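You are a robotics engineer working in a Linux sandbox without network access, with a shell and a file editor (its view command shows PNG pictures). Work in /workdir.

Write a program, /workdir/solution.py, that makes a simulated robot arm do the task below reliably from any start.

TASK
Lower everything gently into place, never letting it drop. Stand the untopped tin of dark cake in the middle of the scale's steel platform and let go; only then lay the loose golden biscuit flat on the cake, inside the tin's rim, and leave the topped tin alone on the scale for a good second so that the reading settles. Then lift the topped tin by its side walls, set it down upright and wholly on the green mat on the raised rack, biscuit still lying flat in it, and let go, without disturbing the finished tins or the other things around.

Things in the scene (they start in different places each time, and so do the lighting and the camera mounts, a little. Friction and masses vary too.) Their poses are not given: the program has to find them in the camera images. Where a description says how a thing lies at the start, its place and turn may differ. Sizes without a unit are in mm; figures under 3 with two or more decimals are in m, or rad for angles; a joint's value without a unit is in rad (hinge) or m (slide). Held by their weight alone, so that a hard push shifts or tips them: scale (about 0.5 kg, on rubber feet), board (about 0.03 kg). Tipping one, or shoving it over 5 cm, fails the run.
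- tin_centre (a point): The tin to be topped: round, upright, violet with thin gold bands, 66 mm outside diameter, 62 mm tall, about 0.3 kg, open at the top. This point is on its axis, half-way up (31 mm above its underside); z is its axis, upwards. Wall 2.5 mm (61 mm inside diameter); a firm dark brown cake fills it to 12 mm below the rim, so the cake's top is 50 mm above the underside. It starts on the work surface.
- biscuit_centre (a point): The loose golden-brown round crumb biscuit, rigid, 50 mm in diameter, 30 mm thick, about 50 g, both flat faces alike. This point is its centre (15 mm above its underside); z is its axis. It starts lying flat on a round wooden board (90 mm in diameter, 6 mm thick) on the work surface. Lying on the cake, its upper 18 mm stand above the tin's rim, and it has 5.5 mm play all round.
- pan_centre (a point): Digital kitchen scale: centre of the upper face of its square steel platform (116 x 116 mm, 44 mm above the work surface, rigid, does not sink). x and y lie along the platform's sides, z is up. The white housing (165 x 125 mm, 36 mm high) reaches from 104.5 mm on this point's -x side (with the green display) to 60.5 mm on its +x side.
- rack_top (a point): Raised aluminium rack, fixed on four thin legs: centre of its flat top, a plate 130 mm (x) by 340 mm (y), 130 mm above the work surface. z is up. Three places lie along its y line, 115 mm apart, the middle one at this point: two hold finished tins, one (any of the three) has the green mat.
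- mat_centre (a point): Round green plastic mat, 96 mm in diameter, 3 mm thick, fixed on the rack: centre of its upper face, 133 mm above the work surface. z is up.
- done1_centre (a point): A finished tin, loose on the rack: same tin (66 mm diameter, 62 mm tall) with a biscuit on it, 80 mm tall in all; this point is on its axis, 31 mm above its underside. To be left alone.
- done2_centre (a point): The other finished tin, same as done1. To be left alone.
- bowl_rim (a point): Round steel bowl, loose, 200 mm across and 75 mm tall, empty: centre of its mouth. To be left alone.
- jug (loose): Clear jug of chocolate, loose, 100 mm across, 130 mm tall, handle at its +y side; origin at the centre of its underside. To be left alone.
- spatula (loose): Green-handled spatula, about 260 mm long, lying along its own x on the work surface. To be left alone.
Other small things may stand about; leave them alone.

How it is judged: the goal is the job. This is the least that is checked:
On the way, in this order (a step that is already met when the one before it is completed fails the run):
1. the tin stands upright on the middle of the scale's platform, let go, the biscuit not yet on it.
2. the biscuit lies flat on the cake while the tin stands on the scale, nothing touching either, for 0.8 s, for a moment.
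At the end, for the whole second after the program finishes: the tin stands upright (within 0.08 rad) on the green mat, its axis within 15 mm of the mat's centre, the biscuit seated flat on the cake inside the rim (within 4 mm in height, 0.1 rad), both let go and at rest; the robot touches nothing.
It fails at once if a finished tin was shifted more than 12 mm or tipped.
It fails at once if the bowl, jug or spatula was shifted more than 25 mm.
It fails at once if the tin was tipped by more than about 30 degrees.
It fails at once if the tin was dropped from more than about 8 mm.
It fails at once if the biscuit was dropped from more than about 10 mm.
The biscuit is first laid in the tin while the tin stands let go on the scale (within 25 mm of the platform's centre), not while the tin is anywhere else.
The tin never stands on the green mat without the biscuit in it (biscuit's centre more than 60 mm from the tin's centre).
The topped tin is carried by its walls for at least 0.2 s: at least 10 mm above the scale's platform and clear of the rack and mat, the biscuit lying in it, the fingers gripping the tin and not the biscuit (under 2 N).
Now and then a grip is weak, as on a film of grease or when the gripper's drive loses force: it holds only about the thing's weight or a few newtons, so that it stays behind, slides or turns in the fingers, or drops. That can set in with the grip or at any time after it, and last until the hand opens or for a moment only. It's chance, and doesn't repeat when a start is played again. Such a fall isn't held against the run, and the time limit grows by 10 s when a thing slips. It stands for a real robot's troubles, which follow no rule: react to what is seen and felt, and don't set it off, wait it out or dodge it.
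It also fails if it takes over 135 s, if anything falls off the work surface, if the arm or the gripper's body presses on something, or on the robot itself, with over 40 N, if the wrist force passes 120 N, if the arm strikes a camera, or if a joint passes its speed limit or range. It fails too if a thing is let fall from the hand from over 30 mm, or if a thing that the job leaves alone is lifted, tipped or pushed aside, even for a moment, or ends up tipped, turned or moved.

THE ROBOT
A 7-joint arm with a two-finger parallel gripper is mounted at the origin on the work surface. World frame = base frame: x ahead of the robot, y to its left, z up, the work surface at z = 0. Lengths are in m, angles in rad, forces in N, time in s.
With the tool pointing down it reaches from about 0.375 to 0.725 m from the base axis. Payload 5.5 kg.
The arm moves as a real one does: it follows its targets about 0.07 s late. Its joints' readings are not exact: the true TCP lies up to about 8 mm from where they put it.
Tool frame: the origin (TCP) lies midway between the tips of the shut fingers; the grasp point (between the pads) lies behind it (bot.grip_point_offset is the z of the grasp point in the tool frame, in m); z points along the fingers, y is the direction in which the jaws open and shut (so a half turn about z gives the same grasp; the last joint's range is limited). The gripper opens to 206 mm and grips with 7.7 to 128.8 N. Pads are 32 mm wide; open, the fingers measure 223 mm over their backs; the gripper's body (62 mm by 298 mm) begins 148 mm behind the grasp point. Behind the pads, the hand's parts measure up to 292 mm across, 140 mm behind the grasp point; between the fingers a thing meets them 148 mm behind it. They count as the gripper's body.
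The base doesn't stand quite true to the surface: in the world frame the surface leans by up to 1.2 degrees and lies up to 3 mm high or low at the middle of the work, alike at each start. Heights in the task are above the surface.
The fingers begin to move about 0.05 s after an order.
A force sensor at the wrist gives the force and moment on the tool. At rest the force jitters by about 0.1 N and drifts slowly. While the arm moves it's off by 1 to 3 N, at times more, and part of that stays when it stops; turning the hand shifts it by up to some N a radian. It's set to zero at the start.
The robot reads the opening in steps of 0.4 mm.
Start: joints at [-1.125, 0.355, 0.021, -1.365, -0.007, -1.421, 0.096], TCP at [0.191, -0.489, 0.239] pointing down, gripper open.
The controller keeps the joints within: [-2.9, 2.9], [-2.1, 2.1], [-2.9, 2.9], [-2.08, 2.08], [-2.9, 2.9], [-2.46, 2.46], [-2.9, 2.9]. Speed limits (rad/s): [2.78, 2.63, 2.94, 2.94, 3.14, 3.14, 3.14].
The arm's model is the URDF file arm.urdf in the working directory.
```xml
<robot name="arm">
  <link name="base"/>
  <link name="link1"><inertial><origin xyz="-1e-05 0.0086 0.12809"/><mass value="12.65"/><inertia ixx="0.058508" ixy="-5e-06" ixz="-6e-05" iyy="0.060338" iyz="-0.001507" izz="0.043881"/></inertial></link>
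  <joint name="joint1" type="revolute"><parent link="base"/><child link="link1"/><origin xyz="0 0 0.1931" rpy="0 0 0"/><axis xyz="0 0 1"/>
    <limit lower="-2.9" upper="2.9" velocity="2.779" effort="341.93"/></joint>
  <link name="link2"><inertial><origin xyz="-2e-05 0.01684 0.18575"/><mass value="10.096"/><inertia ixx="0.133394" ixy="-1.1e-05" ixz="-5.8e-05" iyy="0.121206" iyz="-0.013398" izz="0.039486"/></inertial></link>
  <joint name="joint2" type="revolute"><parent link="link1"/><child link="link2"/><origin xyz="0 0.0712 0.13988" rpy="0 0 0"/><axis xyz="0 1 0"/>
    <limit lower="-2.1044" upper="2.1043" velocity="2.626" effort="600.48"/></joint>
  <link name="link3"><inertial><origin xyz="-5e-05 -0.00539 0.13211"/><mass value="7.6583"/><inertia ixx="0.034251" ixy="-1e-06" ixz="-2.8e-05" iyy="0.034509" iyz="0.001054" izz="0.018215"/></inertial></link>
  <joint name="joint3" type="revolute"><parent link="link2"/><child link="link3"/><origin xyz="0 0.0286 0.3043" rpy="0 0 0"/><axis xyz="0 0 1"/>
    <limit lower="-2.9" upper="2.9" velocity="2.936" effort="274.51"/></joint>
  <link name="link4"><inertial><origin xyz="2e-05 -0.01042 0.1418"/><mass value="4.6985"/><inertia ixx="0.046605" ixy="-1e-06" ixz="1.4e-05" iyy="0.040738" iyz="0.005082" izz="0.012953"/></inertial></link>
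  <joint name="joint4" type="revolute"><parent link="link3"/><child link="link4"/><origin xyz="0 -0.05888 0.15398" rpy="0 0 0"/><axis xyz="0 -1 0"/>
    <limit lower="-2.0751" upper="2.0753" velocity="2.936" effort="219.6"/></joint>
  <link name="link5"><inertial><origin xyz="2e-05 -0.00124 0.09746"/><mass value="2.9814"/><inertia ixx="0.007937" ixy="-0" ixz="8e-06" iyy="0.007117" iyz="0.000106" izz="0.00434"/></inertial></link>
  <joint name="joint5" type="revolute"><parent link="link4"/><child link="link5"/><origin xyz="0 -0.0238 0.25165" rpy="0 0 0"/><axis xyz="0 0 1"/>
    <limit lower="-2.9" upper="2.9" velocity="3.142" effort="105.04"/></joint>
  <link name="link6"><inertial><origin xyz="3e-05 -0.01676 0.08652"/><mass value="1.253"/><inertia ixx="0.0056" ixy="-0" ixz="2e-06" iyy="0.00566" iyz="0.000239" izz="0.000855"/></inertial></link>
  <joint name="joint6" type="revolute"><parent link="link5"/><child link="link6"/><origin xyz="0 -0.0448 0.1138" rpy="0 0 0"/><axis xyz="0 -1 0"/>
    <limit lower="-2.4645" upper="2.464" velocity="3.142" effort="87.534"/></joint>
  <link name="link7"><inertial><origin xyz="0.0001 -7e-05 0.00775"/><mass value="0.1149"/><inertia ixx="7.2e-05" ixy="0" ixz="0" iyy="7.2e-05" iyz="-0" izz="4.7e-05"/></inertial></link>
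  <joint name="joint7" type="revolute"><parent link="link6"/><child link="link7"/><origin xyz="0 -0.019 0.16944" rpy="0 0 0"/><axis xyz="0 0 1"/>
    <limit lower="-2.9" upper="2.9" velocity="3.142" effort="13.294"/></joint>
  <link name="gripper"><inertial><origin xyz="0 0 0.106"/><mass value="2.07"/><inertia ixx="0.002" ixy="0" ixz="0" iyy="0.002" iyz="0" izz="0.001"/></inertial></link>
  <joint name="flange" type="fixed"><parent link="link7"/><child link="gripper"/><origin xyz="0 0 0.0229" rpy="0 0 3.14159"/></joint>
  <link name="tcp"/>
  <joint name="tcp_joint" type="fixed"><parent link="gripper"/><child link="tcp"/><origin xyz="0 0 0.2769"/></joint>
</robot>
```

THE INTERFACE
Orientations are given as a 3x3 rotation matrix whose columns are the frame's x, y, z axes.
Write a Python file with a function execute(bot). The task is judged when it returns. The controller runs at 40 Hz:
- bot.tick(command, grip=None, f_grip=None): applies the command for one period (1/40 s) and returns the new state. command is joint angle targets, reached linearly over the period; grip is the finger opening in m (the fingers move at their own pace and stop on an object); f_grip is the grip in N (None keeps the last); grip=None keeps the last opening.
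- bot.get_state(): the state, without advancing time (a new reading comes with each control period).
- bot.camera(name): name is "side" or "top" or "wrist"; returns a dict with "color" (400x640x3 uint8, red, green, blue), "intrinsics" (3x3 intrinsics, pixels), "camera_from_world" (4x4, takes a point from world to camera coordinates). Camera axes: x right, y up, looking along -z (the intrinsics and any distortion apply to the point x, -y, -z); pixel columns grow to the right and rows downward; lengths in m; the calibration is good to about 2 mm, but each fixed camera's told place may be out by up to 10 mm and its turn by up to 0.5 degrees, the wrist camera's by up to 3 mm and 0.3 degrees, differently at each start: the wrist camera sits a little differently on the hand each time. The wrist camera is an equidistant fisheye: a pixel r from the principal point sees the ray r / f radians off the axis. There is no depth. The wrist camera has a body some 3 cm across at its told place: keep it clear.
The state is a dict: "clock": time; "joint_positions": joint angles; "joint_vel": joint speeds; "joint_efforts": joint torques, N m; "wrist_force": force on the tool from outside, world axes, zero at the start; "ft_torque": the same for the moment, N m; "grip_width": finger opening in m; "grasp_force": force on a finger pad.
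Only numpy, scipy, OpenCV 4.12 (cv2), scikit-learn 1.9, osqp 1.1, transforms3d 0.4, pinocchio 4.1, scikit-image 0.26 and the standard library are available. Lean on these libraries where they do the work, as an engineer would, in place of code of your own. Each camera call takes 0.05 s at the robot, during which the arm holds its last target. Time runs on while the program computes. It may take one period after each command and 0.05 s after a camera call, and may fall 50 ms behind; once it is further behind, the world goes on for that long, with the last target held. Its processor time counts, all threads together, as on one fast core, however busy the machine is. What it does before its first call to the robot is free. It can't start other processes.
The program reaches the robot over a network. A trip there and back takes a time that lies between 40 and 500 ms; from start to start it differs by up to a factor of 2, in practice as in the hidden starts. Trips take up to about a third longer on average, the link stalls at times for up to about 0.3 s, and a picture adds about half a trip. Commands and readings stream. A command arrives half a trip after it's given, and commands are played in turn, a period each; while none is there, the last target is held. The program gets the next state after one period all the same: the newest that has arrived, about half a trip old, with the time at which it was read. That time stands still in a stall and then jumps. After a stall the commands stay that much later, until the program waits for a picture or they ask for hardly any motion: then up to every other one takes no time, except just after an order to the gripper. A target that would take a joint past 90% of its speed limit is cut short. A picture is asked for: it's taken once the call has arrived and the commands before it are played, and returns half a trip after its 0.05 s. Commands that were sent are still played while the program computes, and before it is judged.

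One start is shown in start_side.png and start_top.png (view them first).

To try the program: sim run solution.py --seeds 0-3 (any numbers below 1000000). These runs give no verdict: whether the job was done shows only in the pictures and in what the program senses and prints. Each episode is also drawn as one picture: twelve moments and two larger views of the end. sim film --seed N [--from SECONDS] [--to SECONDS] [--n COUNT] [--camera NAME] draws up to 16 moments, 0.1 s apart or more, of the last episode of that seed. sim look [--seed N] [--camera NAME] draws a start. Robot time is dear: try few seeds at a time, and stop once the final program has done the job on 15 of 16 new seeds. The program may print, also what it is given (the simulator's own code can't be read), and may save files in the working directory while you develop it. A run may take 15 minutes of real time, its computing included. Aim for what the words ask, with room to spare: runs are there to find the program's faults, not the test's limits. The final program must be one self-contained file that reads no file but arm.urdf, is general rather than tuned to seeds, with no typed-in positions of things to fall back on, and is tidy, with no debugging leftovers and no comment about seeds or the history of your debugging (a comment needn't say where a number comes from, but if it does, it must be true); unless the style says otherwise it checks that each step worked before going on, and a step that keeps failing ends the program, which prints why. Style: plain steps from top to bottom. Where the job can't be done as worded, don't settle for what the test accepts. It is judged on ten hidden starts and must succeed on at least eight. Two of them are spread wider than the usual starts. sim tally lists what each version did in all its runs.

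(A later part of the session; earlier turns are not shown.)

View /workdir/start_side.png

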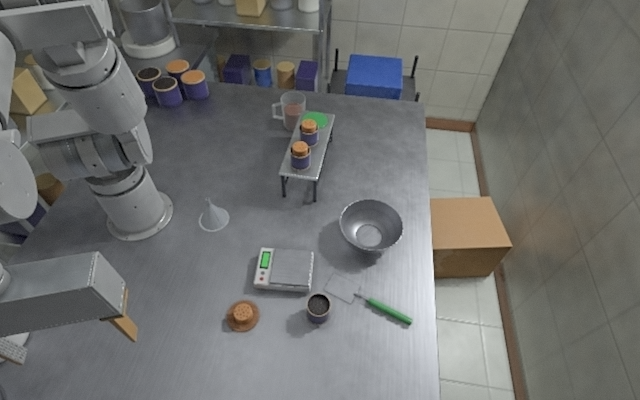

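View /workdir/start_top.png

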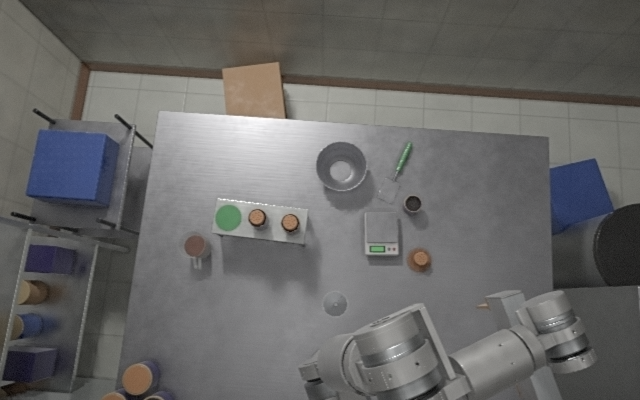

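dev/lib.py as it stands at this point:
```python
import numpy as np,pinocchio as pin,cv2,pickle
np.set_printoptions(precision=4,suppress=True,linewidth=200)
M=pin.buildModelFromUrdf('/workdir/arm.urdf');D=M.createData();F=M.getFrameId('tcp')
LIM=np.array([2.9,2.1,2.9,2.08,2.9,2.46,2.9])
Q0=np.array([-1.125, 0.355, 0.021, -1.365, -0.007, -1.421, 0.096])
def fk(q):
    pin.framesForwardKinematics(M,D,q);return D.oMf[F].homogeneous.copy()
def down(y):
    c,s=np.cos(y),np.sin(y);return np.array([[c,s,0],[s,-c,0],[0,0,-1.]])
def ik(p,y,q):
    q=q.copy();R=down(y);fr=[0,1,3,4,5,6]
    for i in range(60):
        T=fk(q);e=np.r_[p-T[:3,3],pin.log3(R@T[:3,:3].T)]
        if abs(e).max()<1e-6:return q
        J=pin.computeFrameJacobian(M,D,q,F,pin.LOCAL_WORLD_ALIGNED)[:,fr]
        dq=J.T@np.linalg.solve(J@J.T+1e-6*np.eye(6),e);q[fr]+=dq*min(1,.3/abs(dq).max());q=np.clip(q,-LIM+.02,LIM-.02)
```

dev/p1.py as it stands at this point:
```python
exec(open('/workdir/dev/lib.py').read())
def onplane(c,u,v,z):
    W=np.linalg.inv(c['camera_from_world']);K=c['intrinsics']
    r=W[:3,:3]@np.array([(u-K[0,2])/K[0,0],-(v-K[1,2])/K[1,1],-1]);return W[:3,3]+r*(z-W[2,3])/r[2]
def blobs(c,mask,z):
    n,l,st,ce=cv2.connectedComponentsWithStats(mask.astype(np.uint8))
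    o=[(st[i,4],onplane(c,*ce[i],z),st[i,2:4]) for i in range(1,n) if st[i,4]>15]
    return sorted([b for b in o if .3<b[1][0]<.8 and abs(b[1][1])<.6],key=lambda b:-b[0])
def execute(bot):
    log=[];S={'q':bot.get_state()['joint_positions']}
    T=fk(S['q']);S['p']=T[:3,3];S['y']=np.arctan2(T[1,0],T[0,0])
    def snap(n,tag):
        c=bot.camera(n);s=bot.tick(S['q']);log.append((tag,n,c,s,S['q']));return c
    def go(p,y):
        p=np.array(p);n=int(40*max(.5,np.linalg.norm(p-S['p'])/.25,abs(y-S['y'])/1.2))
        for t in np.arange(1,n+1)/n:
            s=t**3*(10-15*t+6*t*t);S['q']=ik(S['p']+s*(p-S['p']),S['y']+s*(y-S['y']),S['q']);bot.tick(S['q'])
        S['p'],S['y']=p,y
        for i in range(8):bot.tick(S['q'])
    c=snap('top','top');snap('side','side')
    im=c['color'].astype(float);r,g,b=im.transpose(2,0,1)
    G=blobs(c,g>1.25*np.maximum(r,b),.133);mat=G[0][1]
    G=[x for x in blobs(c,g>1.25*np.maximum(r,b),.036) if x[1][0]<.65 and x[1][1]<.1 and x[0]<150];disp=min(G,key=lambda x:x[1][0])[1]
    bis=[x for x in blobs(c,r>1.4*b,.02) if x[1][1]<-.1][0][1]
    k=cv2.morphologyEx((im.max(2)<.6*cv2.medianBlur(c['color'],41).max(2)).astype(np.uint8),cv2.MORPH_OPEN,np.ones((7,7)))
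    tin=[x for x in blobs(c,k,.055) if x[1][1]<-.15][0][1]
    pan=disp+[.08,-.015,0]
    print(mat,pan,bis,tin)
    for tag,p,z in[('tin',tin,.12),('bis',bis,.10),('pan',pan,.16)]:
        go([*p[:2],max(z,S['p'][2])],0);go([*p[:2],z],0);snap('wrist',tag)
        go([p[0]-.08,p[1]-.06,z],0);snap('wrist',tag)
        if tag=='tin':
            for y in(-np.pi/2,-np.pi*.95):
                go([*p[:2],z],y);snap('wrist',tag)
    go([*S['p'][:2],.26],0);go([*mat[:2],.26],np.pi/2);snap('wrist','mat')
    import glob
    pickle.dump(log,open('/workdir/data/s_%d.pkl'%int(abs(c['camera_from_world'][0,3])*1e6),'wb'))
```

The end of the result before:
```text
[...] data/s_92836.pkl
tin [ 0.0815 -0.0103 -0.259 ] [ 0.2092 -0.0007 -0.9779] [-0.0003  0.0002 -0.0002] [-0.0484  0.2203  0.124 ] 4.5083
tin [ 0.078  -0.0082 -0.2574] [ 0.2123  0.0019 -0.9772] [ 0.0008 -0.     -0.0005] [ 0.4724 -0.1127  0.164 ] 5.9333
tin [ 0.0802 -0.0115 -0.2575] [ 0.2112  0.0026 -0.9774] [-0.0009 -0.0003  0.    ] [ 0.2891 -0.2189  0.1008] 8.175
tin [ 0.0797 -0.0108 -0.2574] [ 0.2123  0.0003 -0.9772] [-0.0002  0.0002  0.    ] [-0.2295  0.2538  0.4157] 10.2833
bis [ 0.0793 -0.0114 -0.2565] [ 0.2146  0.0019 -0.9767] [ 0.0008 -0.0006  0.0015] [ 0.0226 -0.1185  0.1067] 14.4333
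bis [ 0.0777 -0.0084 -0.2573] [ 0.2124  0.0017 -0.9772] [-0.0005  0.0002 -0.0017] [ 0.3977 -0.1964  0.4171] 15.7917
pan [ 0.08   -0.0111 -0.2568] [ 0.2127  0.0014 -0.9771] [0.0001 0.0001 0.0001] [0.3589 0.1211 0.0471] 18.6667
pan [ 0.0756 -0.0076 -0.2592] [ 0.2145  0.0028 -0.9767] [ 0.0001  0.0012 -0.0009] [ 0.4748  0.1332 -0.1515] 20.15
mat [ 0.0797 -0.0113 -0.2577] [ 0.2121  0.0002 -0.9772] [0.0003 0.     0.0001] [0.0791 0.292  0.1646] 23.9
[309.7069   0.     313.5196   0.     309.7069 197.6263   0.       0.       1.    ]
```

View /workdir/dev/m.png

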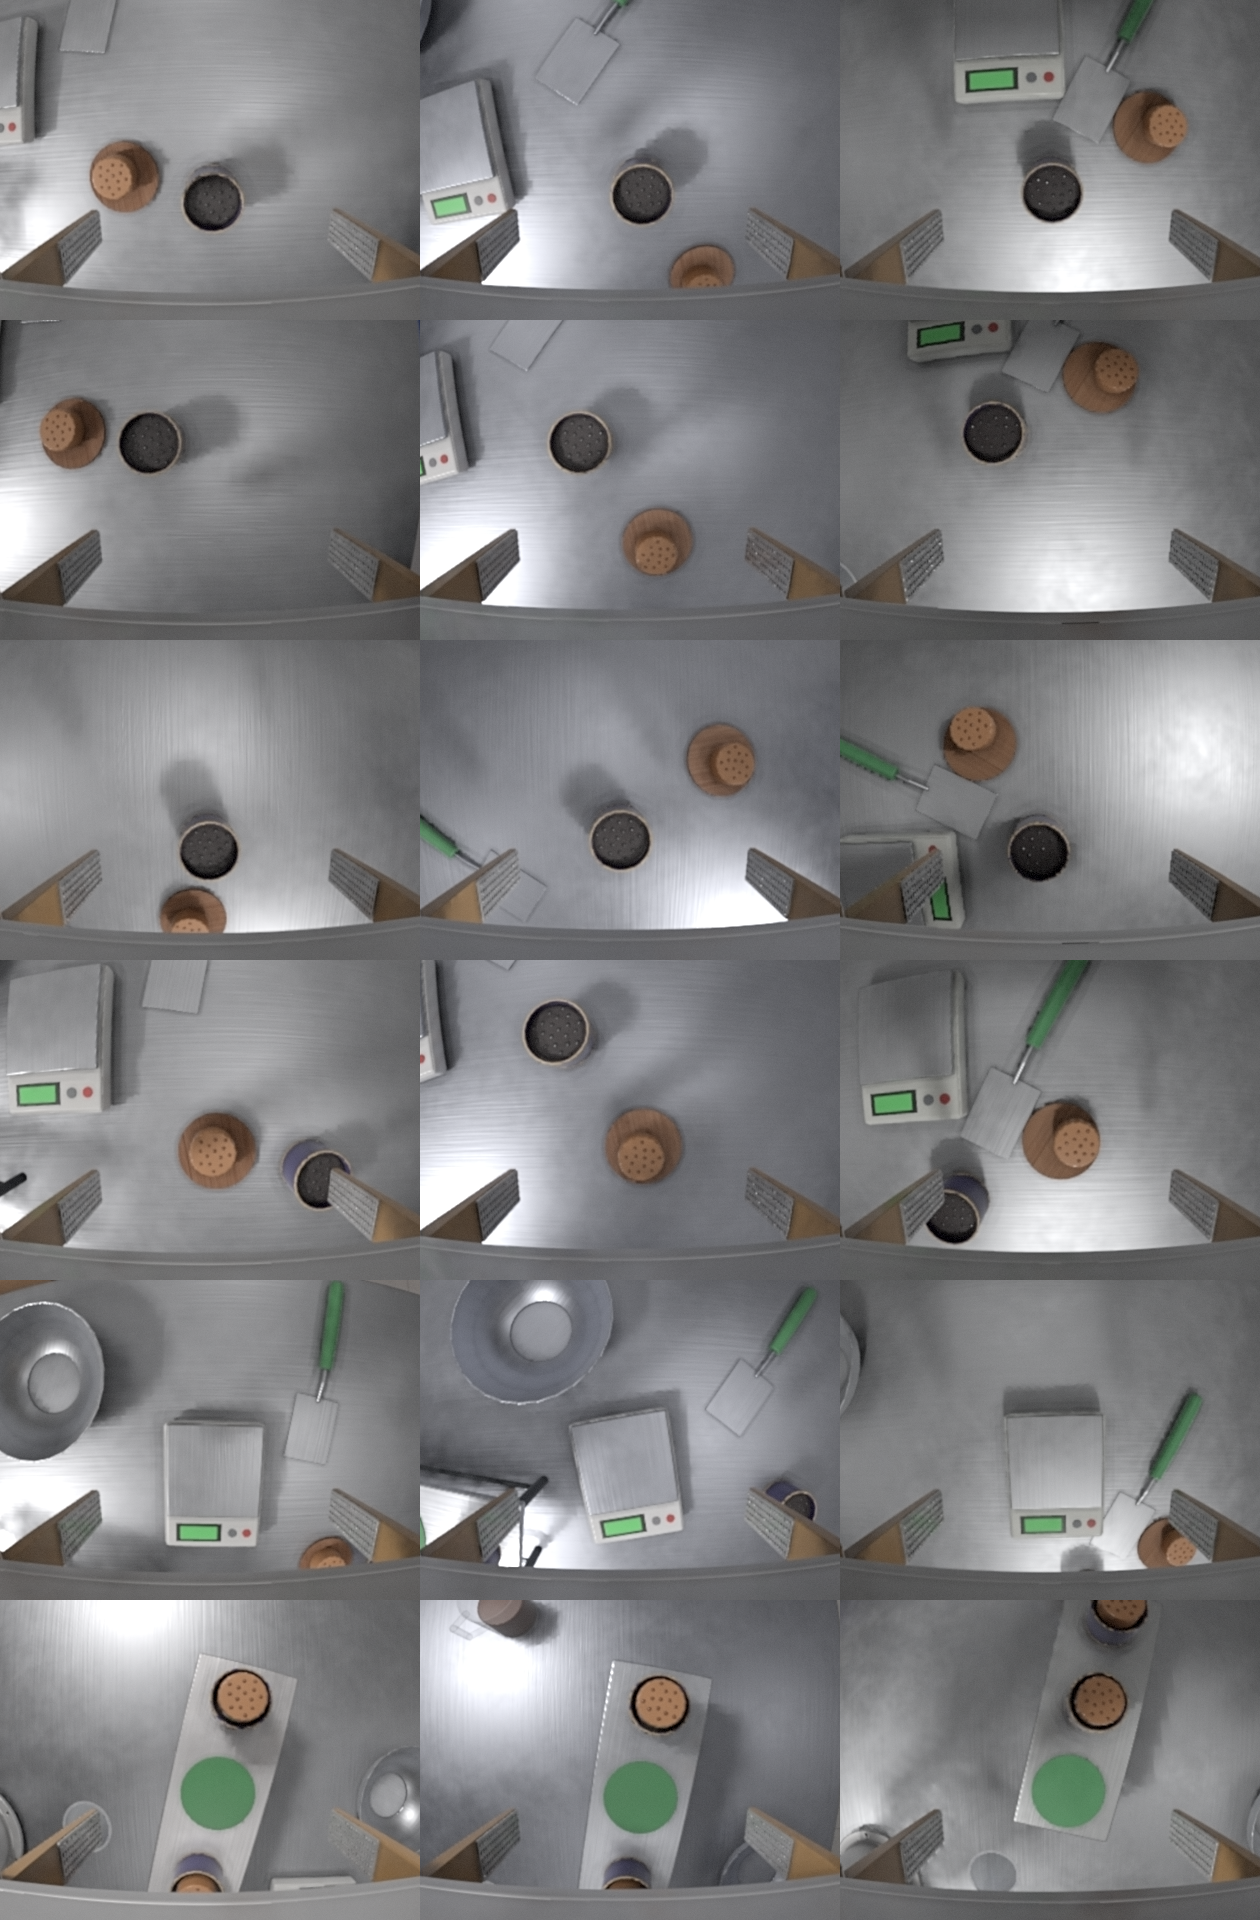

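```bash
cd /workdir; cat > dev/v2.py <<'E'
from lib import *
import glob
rows=[]
P=[[(213,202),(217,190),(215,215)],[(222,194),(224,190),(205,200)],[(212,192),(222,180),(215,205)]]
for f,pp in zip(sorted(glob.glob('data/s_*')),P):
    L=[x for x in pickle.load(open(f,'rb')) if x[1]=='wrist'];ims=[]
    for i,(u,v),h in zip((0,4,6),pp,(50,50,80)):
        ims.append(cv2.resize(L[i][2]['color'][v-h:v+h,110+u-h:110+u+h,::-1],(560,560),interpolation=cv2.INTER_CUBIC))
    rows.append(np.hstack(ims))
cv2.imwrite('dev/m.png',np.vstack(rows))
E
python dev/v2.py
python - <<'E'
s=open('/workdir/dev/p1.py').read()
a=s.index("    for tag,p,z in");
s=s[:a].replace("def execute(bot):","""class Rec:
    def __init__(s,b):s.b=b;s.t=[]
    def __getattr__(s,n):return getattr(s.b,n)
    def tick(s,q,**k):
        r=s.b.tick(q,**k);s.t.append((q.copy(),k,r));return r
def execute(bot):
    bot=Rec(bot)""")+'''
    def hold(n,**k):
        for i in range(n):bot.tick(S['q'],**k)
    hold(1,grip=.11)
    go([*tin[:2],.2],0);hold(60);go([*tin[:2],.1],0);hold(30);snap('wrist','above')
    go([*tin[:2],.028],0);hold(10);snap('wrist','around')
    hold(40,grip=.04,f_grip=30);snap('wrist','grip')
    go([*tin[:2],.09],0);hold(20);snap('wrist','lift')
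    go([*tin[:2],.036],0);hold(20)
    f0=np.mean([t[2]['wrist_force'][2] for t in bot.t[-8:]])
    for i in range(200):
        S['p']=S['p']-[0,0,.005/40];S['q']=ik(S['p'],0,S['q'])
        if bot.tick(S['q'])['wrist_force'][2]-f0>2:break
    hold(30);hold(30,grip=.11);go([*tin[:2],.1],0)
    go([*bis[:2],.1],0);hold(10,grip=.085);snap('wrist','above')
    go([*bis[:2],.022],0);hold(10);snap('wrist','around')
    hold(40,grip=.03,f_grip=15);snap('wrist','grip')
    go([*bis[:2],.11],0);hold(20);snap('wrist','lift')
    go([*tin[:2],.11],0);hold(20);snap('wrist','over')
    go([*tin[:2],.09],0);hold(20);snap('wrist','over')
    pickle.dump((log,bot.t),open('/workdir/data/g.pkl','wb'))
'''
open('/workdir/dev/p2.py','w').write(s)
E
sim run dev/p2.py --seeds 10
cat > dev/plot.py <<'E'
import numpy as np,cv2
def plot(series,fn,W=1800,H=220):
    out=[]
    for name,t,ys in series:
        im=np.full((H,W,3),255,np.uint8);ys=np.array(ys).reshape(len(t),-1);lo,hi=ys.min(),ys.max()+1e-9;t=np.array(t)
        X=lambda t_:(t_-t[0])/(t[-1]-t[0])*(W-1)
        for s in range(int(t[0])+1,int(t[-1])+1):
            cv2.line(im,(int(X(s)),0),(int(X(s)),H),(225,225,225));cv2.putText(im,str(s),(int(X(s)),H-3),0,.35,(0,0,0))
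        y0=int((hi)/(hi-lo)*(H-20)+10);cv2.line(im,(0,y0),(W,y0),(200,200,200))
        for y,c in zip(ys.T,[(0,0,255),(0,160,0),(255,0,0),(0,0,0)]):
            cv2.polylines(im,[np.c_[X(t),(hi-y)/(hi-lo)*(H-20)+10].astype(np.int32)],False,c)
        cv2.putText(im,f'{name} [{lo:.4g},{hi:.4g}]',(5,15),0,.5,(0,0,0));out.append(im)
    cv2.imwrite(fn,np.vstack(out))
E
cat > dev/v3.py <<'E'
from lib import *
from plot import plot
L,T=pickle.load(open('data/g.pkl','rb'))
t=[x[2]['clock'] for x in T];P=np.array([fk(x[2]['joint_positions'])[:3,3] for x in T]);C=np.array([fk(x[0])[:3,3] for x in T])
plot([('z',t,np.c_[C[:,2],P[:,2]]),('err',t,np.clip(P-C,-.005,.005)),('F',t,[x[2]['wrist_force'] for x in T]),('M',t,[x[2]['ft_torque'] for x in T]),('w',t,[x[2]['grip_width'] for x in T]),('gf',t,[x[2]['grasp_force'] for x in T])],'dev/p.png')
ims=[cv2.resize(x[2]['color'][140:300,230:420,::-1],None,fx=2.5,fy=2.5,interpolation=cv2.INTER_CUBIC) for x in L if x[1]=='wrist'];ims+=[ims[0]*0]*2
cv2.imwrite('dev/m2.png',np.vstack([np.hstack(ims[i:i+4]) for i in(0,4,8)]))
for x in L:print(x[0],x[3]['grip_width'],x[3]['grasp_force'])
E
python dev/v3.py
```

View /workdir/dev/m.png

View /workdir/dev/p.png

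View /workdir/dev/m2.png

```text
seed 10: ran (28.91 s)
  peaks (forces smoothed over 0.04 s; joint_speed as a share of its limit): {'wrist_N': 45.39, 'joint_speed': 0.33}
  printed:
    [0.5575 0.2749 0.133 ] [ 0.6114 -0.0162  0.036 ] [ 0.4193 -0.3208  0.02  ] [ 0.5498 -0.2386  0.055 ]
seed 10 drawn, picture: /workdir/pics/film_5_10.png
1 run
top 0.20540799999999998 0.0
side 0.20540799999999998 0.0
above 0.110152 0.0
around 0.110152 0.0
grip 0.064288 29.953543916344643
lift 0.064288 29.953765561804175
above 0.085064 0.0
around 0.085064 0.0
grip 0.049392 15.00032365322113
lift 0.049392 14.99808982014656
over 0.049392 14.997968226671219
over 0.049392 14.998176097869873
```

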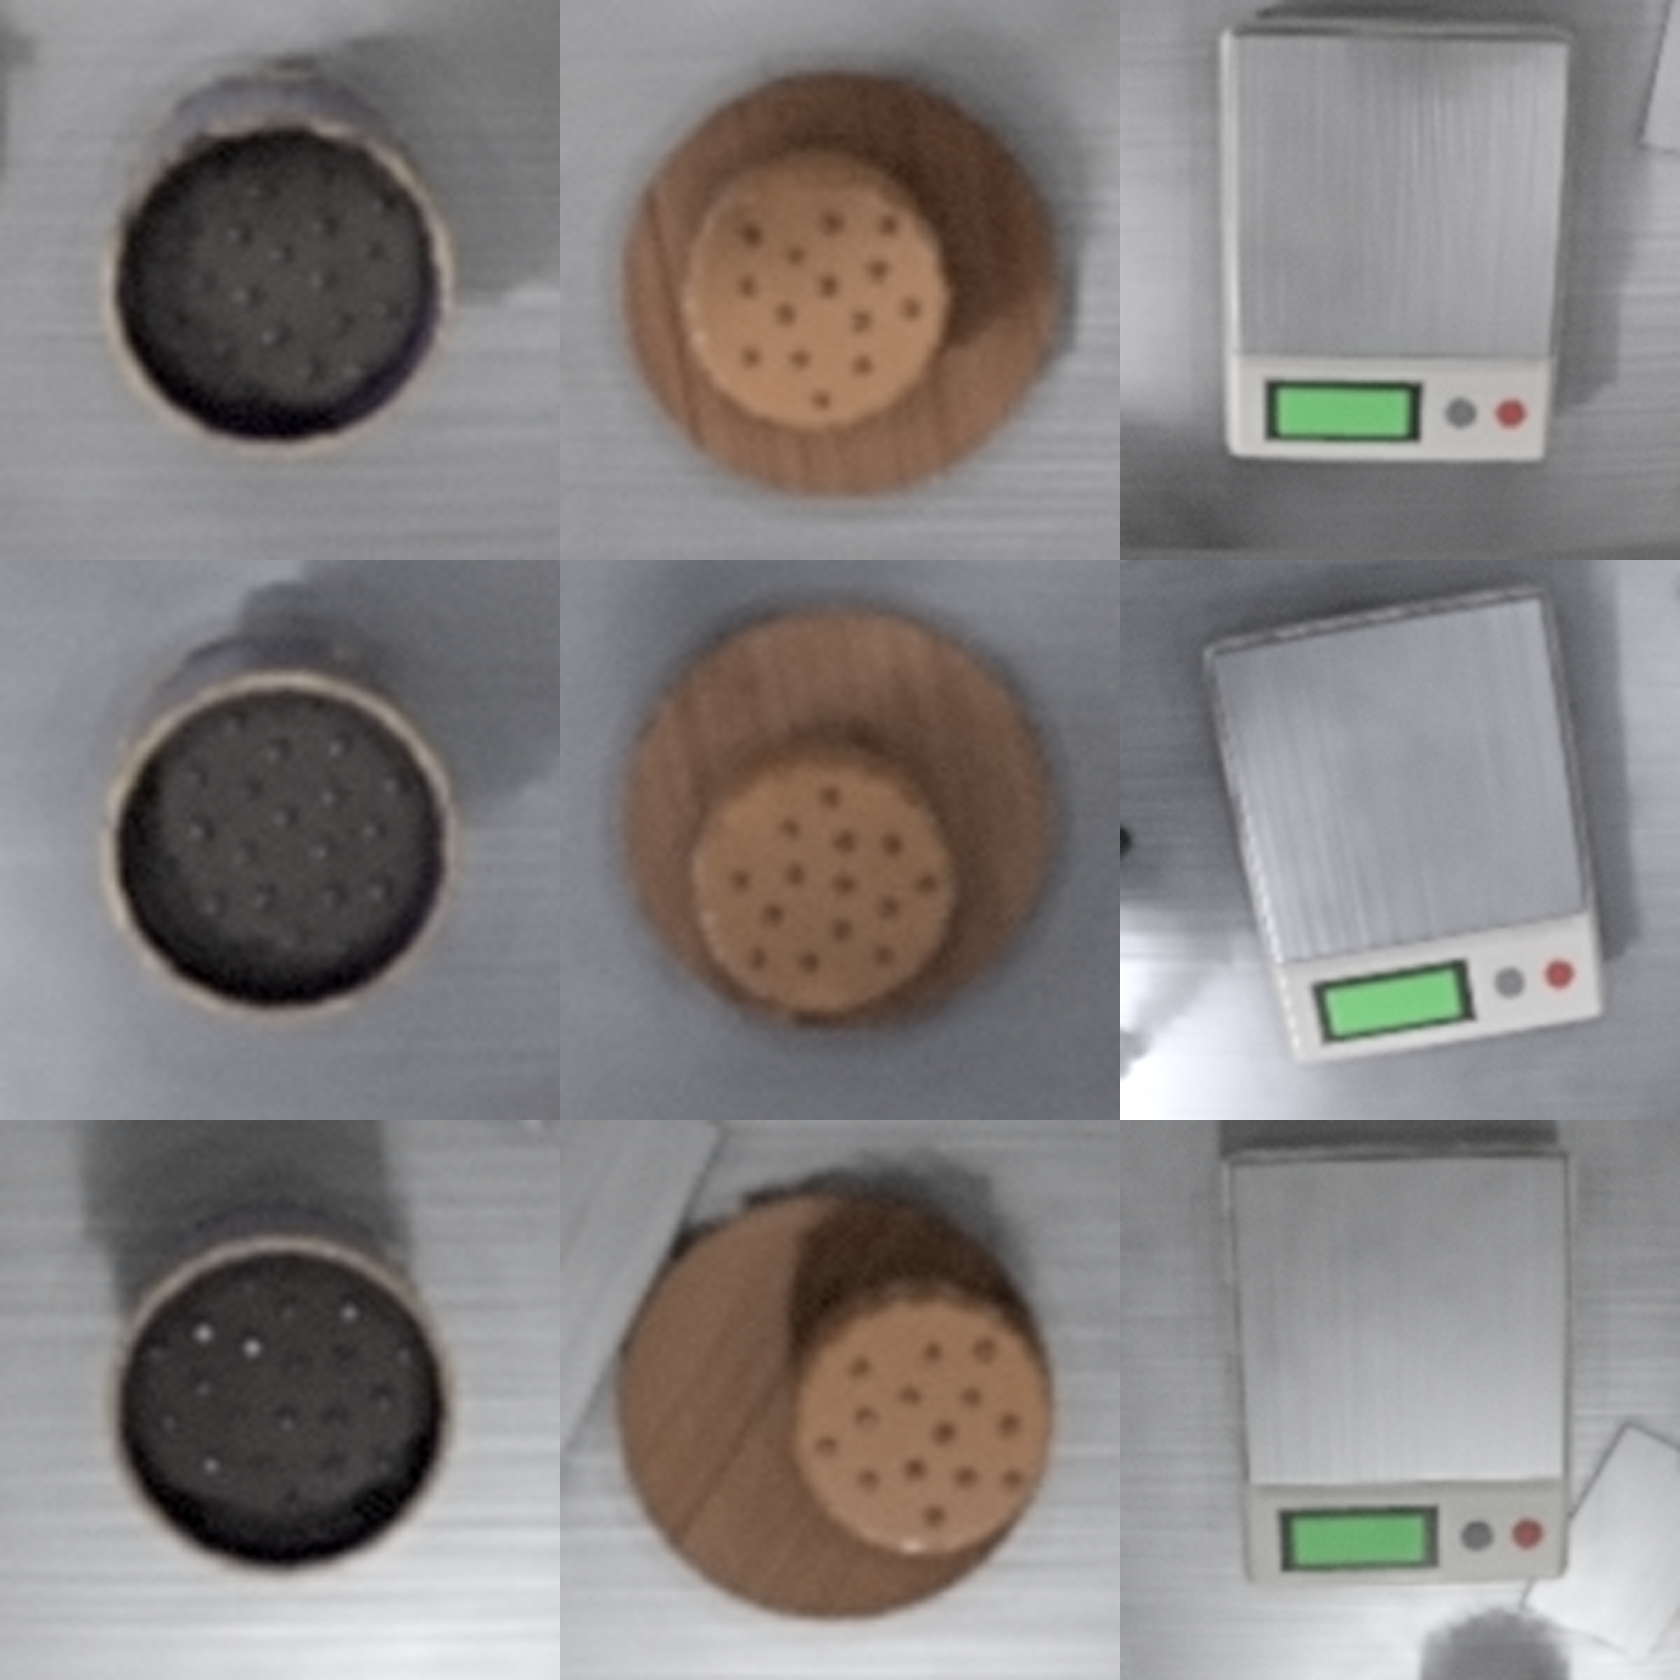

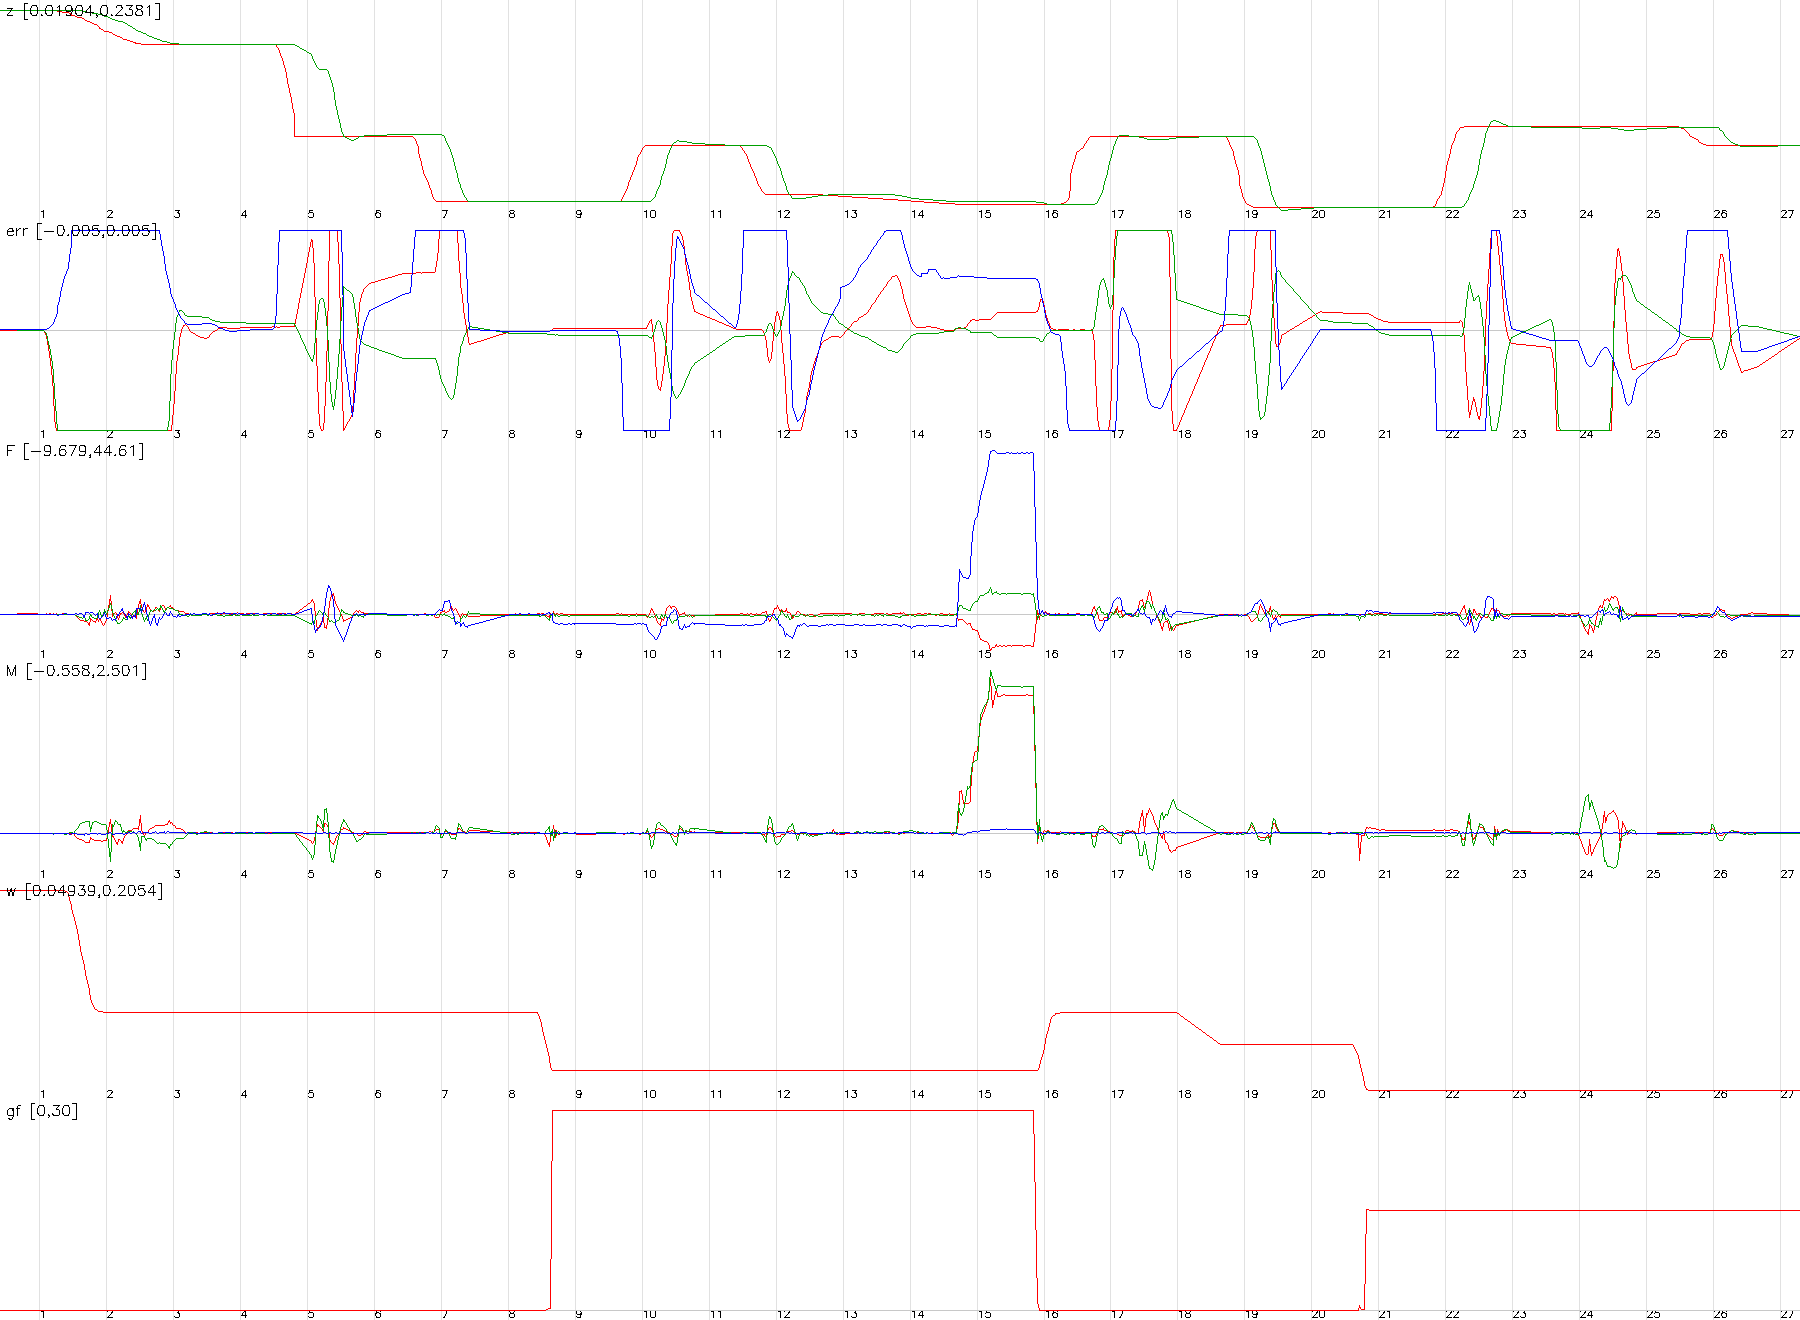

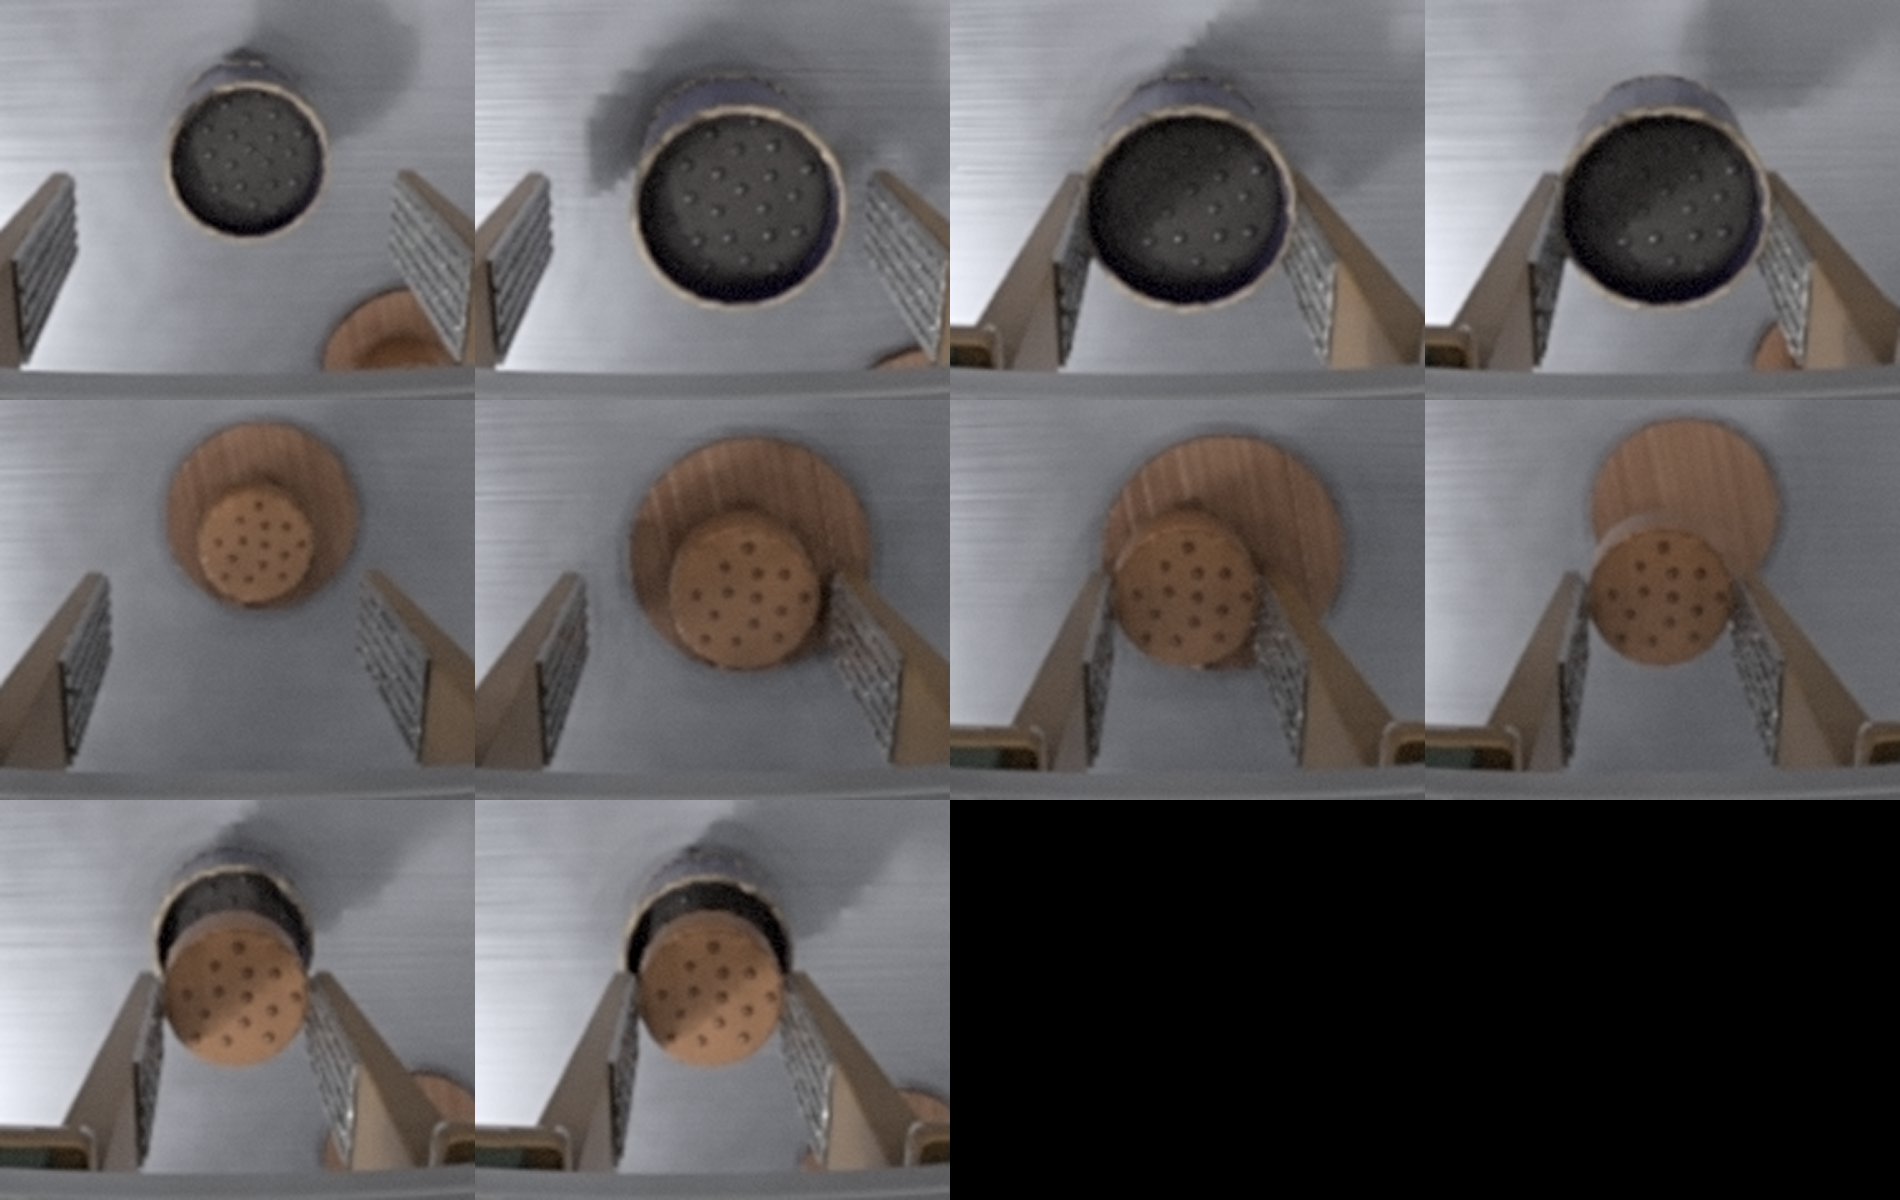

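```bash
cd /workdir; cat > dev/v4.py <<'E'
from lib import *
from plot import plot
L,T=pickle.load(open('data/g.pkl','rb'))
T=[x for x in T if 10.3<x[2]['clock']<16.2]
t=[x[2]['clock'] for x in T];Q=np.array([x[2]['joint_positions'] for x in T]);C=np.array([x[0] for x in T]);E=np.array([x[2]['joint_efforts'] for x in T])
S=[]
for j in(1,3,5):
    S.append((f'q{j+1}',t,np.clip(np.c_[C[:,j],Q[:,j]]-C[-1,j],-.04,.04)));S.append(('tau',t,E[:,j]))
plot(S,'dev/p.png')
E
python dev/v4.py
cat > dev/vis.py <<'E'
from lib import *
from scipy import ndimage,optimize
class View:
    def __init__(s,c,fish=True):
        s.im=c['color'].astype(np.float32);s.K=c['intrinsics'];s.T=c['camera_from_world'];s.fish=fish;s.eye=np.linalg.inv(s.T)[:3,3]
    def project(s,P):
        p=(P@s.T[:3,:3].T+s.T[:3,3])*[1,-1,-1];xy=p[...,:2]
        if s.fish:
            r=np.linalg.norm(xy,axis=-1,keepdims=True)+1e-12;xy=xy/r*np.arctan2(r,p[...,2:])
        else:xy=xy/p[...,2:]
        return xy*s.K[0,0]+s.K[:2,2]
    def sample(s,P):
        uv=s.project(P).astype(np.float32);return cv2.remap(s.im,uv[...,0],uv[...,1],cv2.INTER_CUBIC)
    def patch(s,c,h,st):
        g=np.arange(-h,h+st/2,st);X,Y=np.meshgrid(g,g);P=np.stack([X,Y,0*X],-1)+c;return s.sample(P),P
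E
cat > dev/v5.py <<'E'
from vis import *
import glob
from skimage.feature import peak_local_max
L,T=pickle.load(open('data/g.pkl','rb'))
v=View(L[-1][2]);Tt=fk(L[-1][3]['joint_positions'])
im,P=v.patch(Tt[:3,3]+[0,0,.014],.04,.0002)
g=np.log(im[...,0]+10);d=ndimage.gaussian_laplace(g,6)
pk=peak_local_max(d,12,num_peaks=40);
o=np.clip(im[...,::-1]*1.5,0,255).astype(np.uint8).copy()
for i,(a,b) in enumerate(pk):cv2.putText(o,str(i),(b,a),0,.4,(255,255,255));print(i,(P[a,b,:2]-Tt[:2,3])*1000,d[a,b]*1000)
cv2.imwrite('dev/m.png',cv2.resize(o,None,fx=2,fy=2))
E
python dev/v5.py
```

View /workdir/dev/p.png

View /workdir/dev/m.png

```text
0 [20.2 27.8] 29.872665
1 [ 25.4 -20. ] 19.633154
2 [35.2 23.6] 18.304037
3 [30.8 25.6] 17.027567
4 [ 33. -18.] 15.248492
5 [-31.6  35.2] 10.377393
6 [ 37.4 -15.2] 10.118953
7 [-15.2  36. ] 7.955296
8 [ 3.  28.2] 6.9623413
9 [-25.4  35.6] 6.471785
10 [-3.2 28.2] 6.136272
11 [-10.6  28. ] 6.0682425
12 [-19.4  36. ] 6.0142055
13 [-4.  15.8] 5.789103
14 [10.  -1.4] 5.1265097
15 [  5.4 -10. ] 5.094022
16 [26.6  1.6] 5.078899
17 [20.4  9.4] 5.0466685
18 [35.6 17. ] 5.031377
19 [11.8  8.2] 4.938884
20 [18.2 -1.6] 4.91817
21 [ 18.2 -10.4] 4.906849
22 [-2.2 21.8] 4.725219
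23 [-34.2 -34.4] 4.6860237
24 [ 4.  12.6] 4.496988
25 [10.6 18.4] 4.4316926
26 [-5.2  5.2] 4.2478375
27 [ 13.4 -22.2] 4.2131886
28 [-16.6  29. ] 4.149054
29 [ 1. -1.] 4.1479425
30 [-3.8 -9. ] 3.868639
31 [-23.8  30.2] 3.7191918
32 [-29.2  31.2] 3.7111607
33 [ 10.  -17.2] 3.5477989
34 [  2.  -21.2] 3.0162838
35 [ -3. -22.] 2.7578828
36 [16.2 33.2] 2.756646
37 [-24.2 -33. ] 2.6244874
38 [ 16.4 -27.6] 2.5517478
39 [  8.4 -34.4] 2.2026937
```

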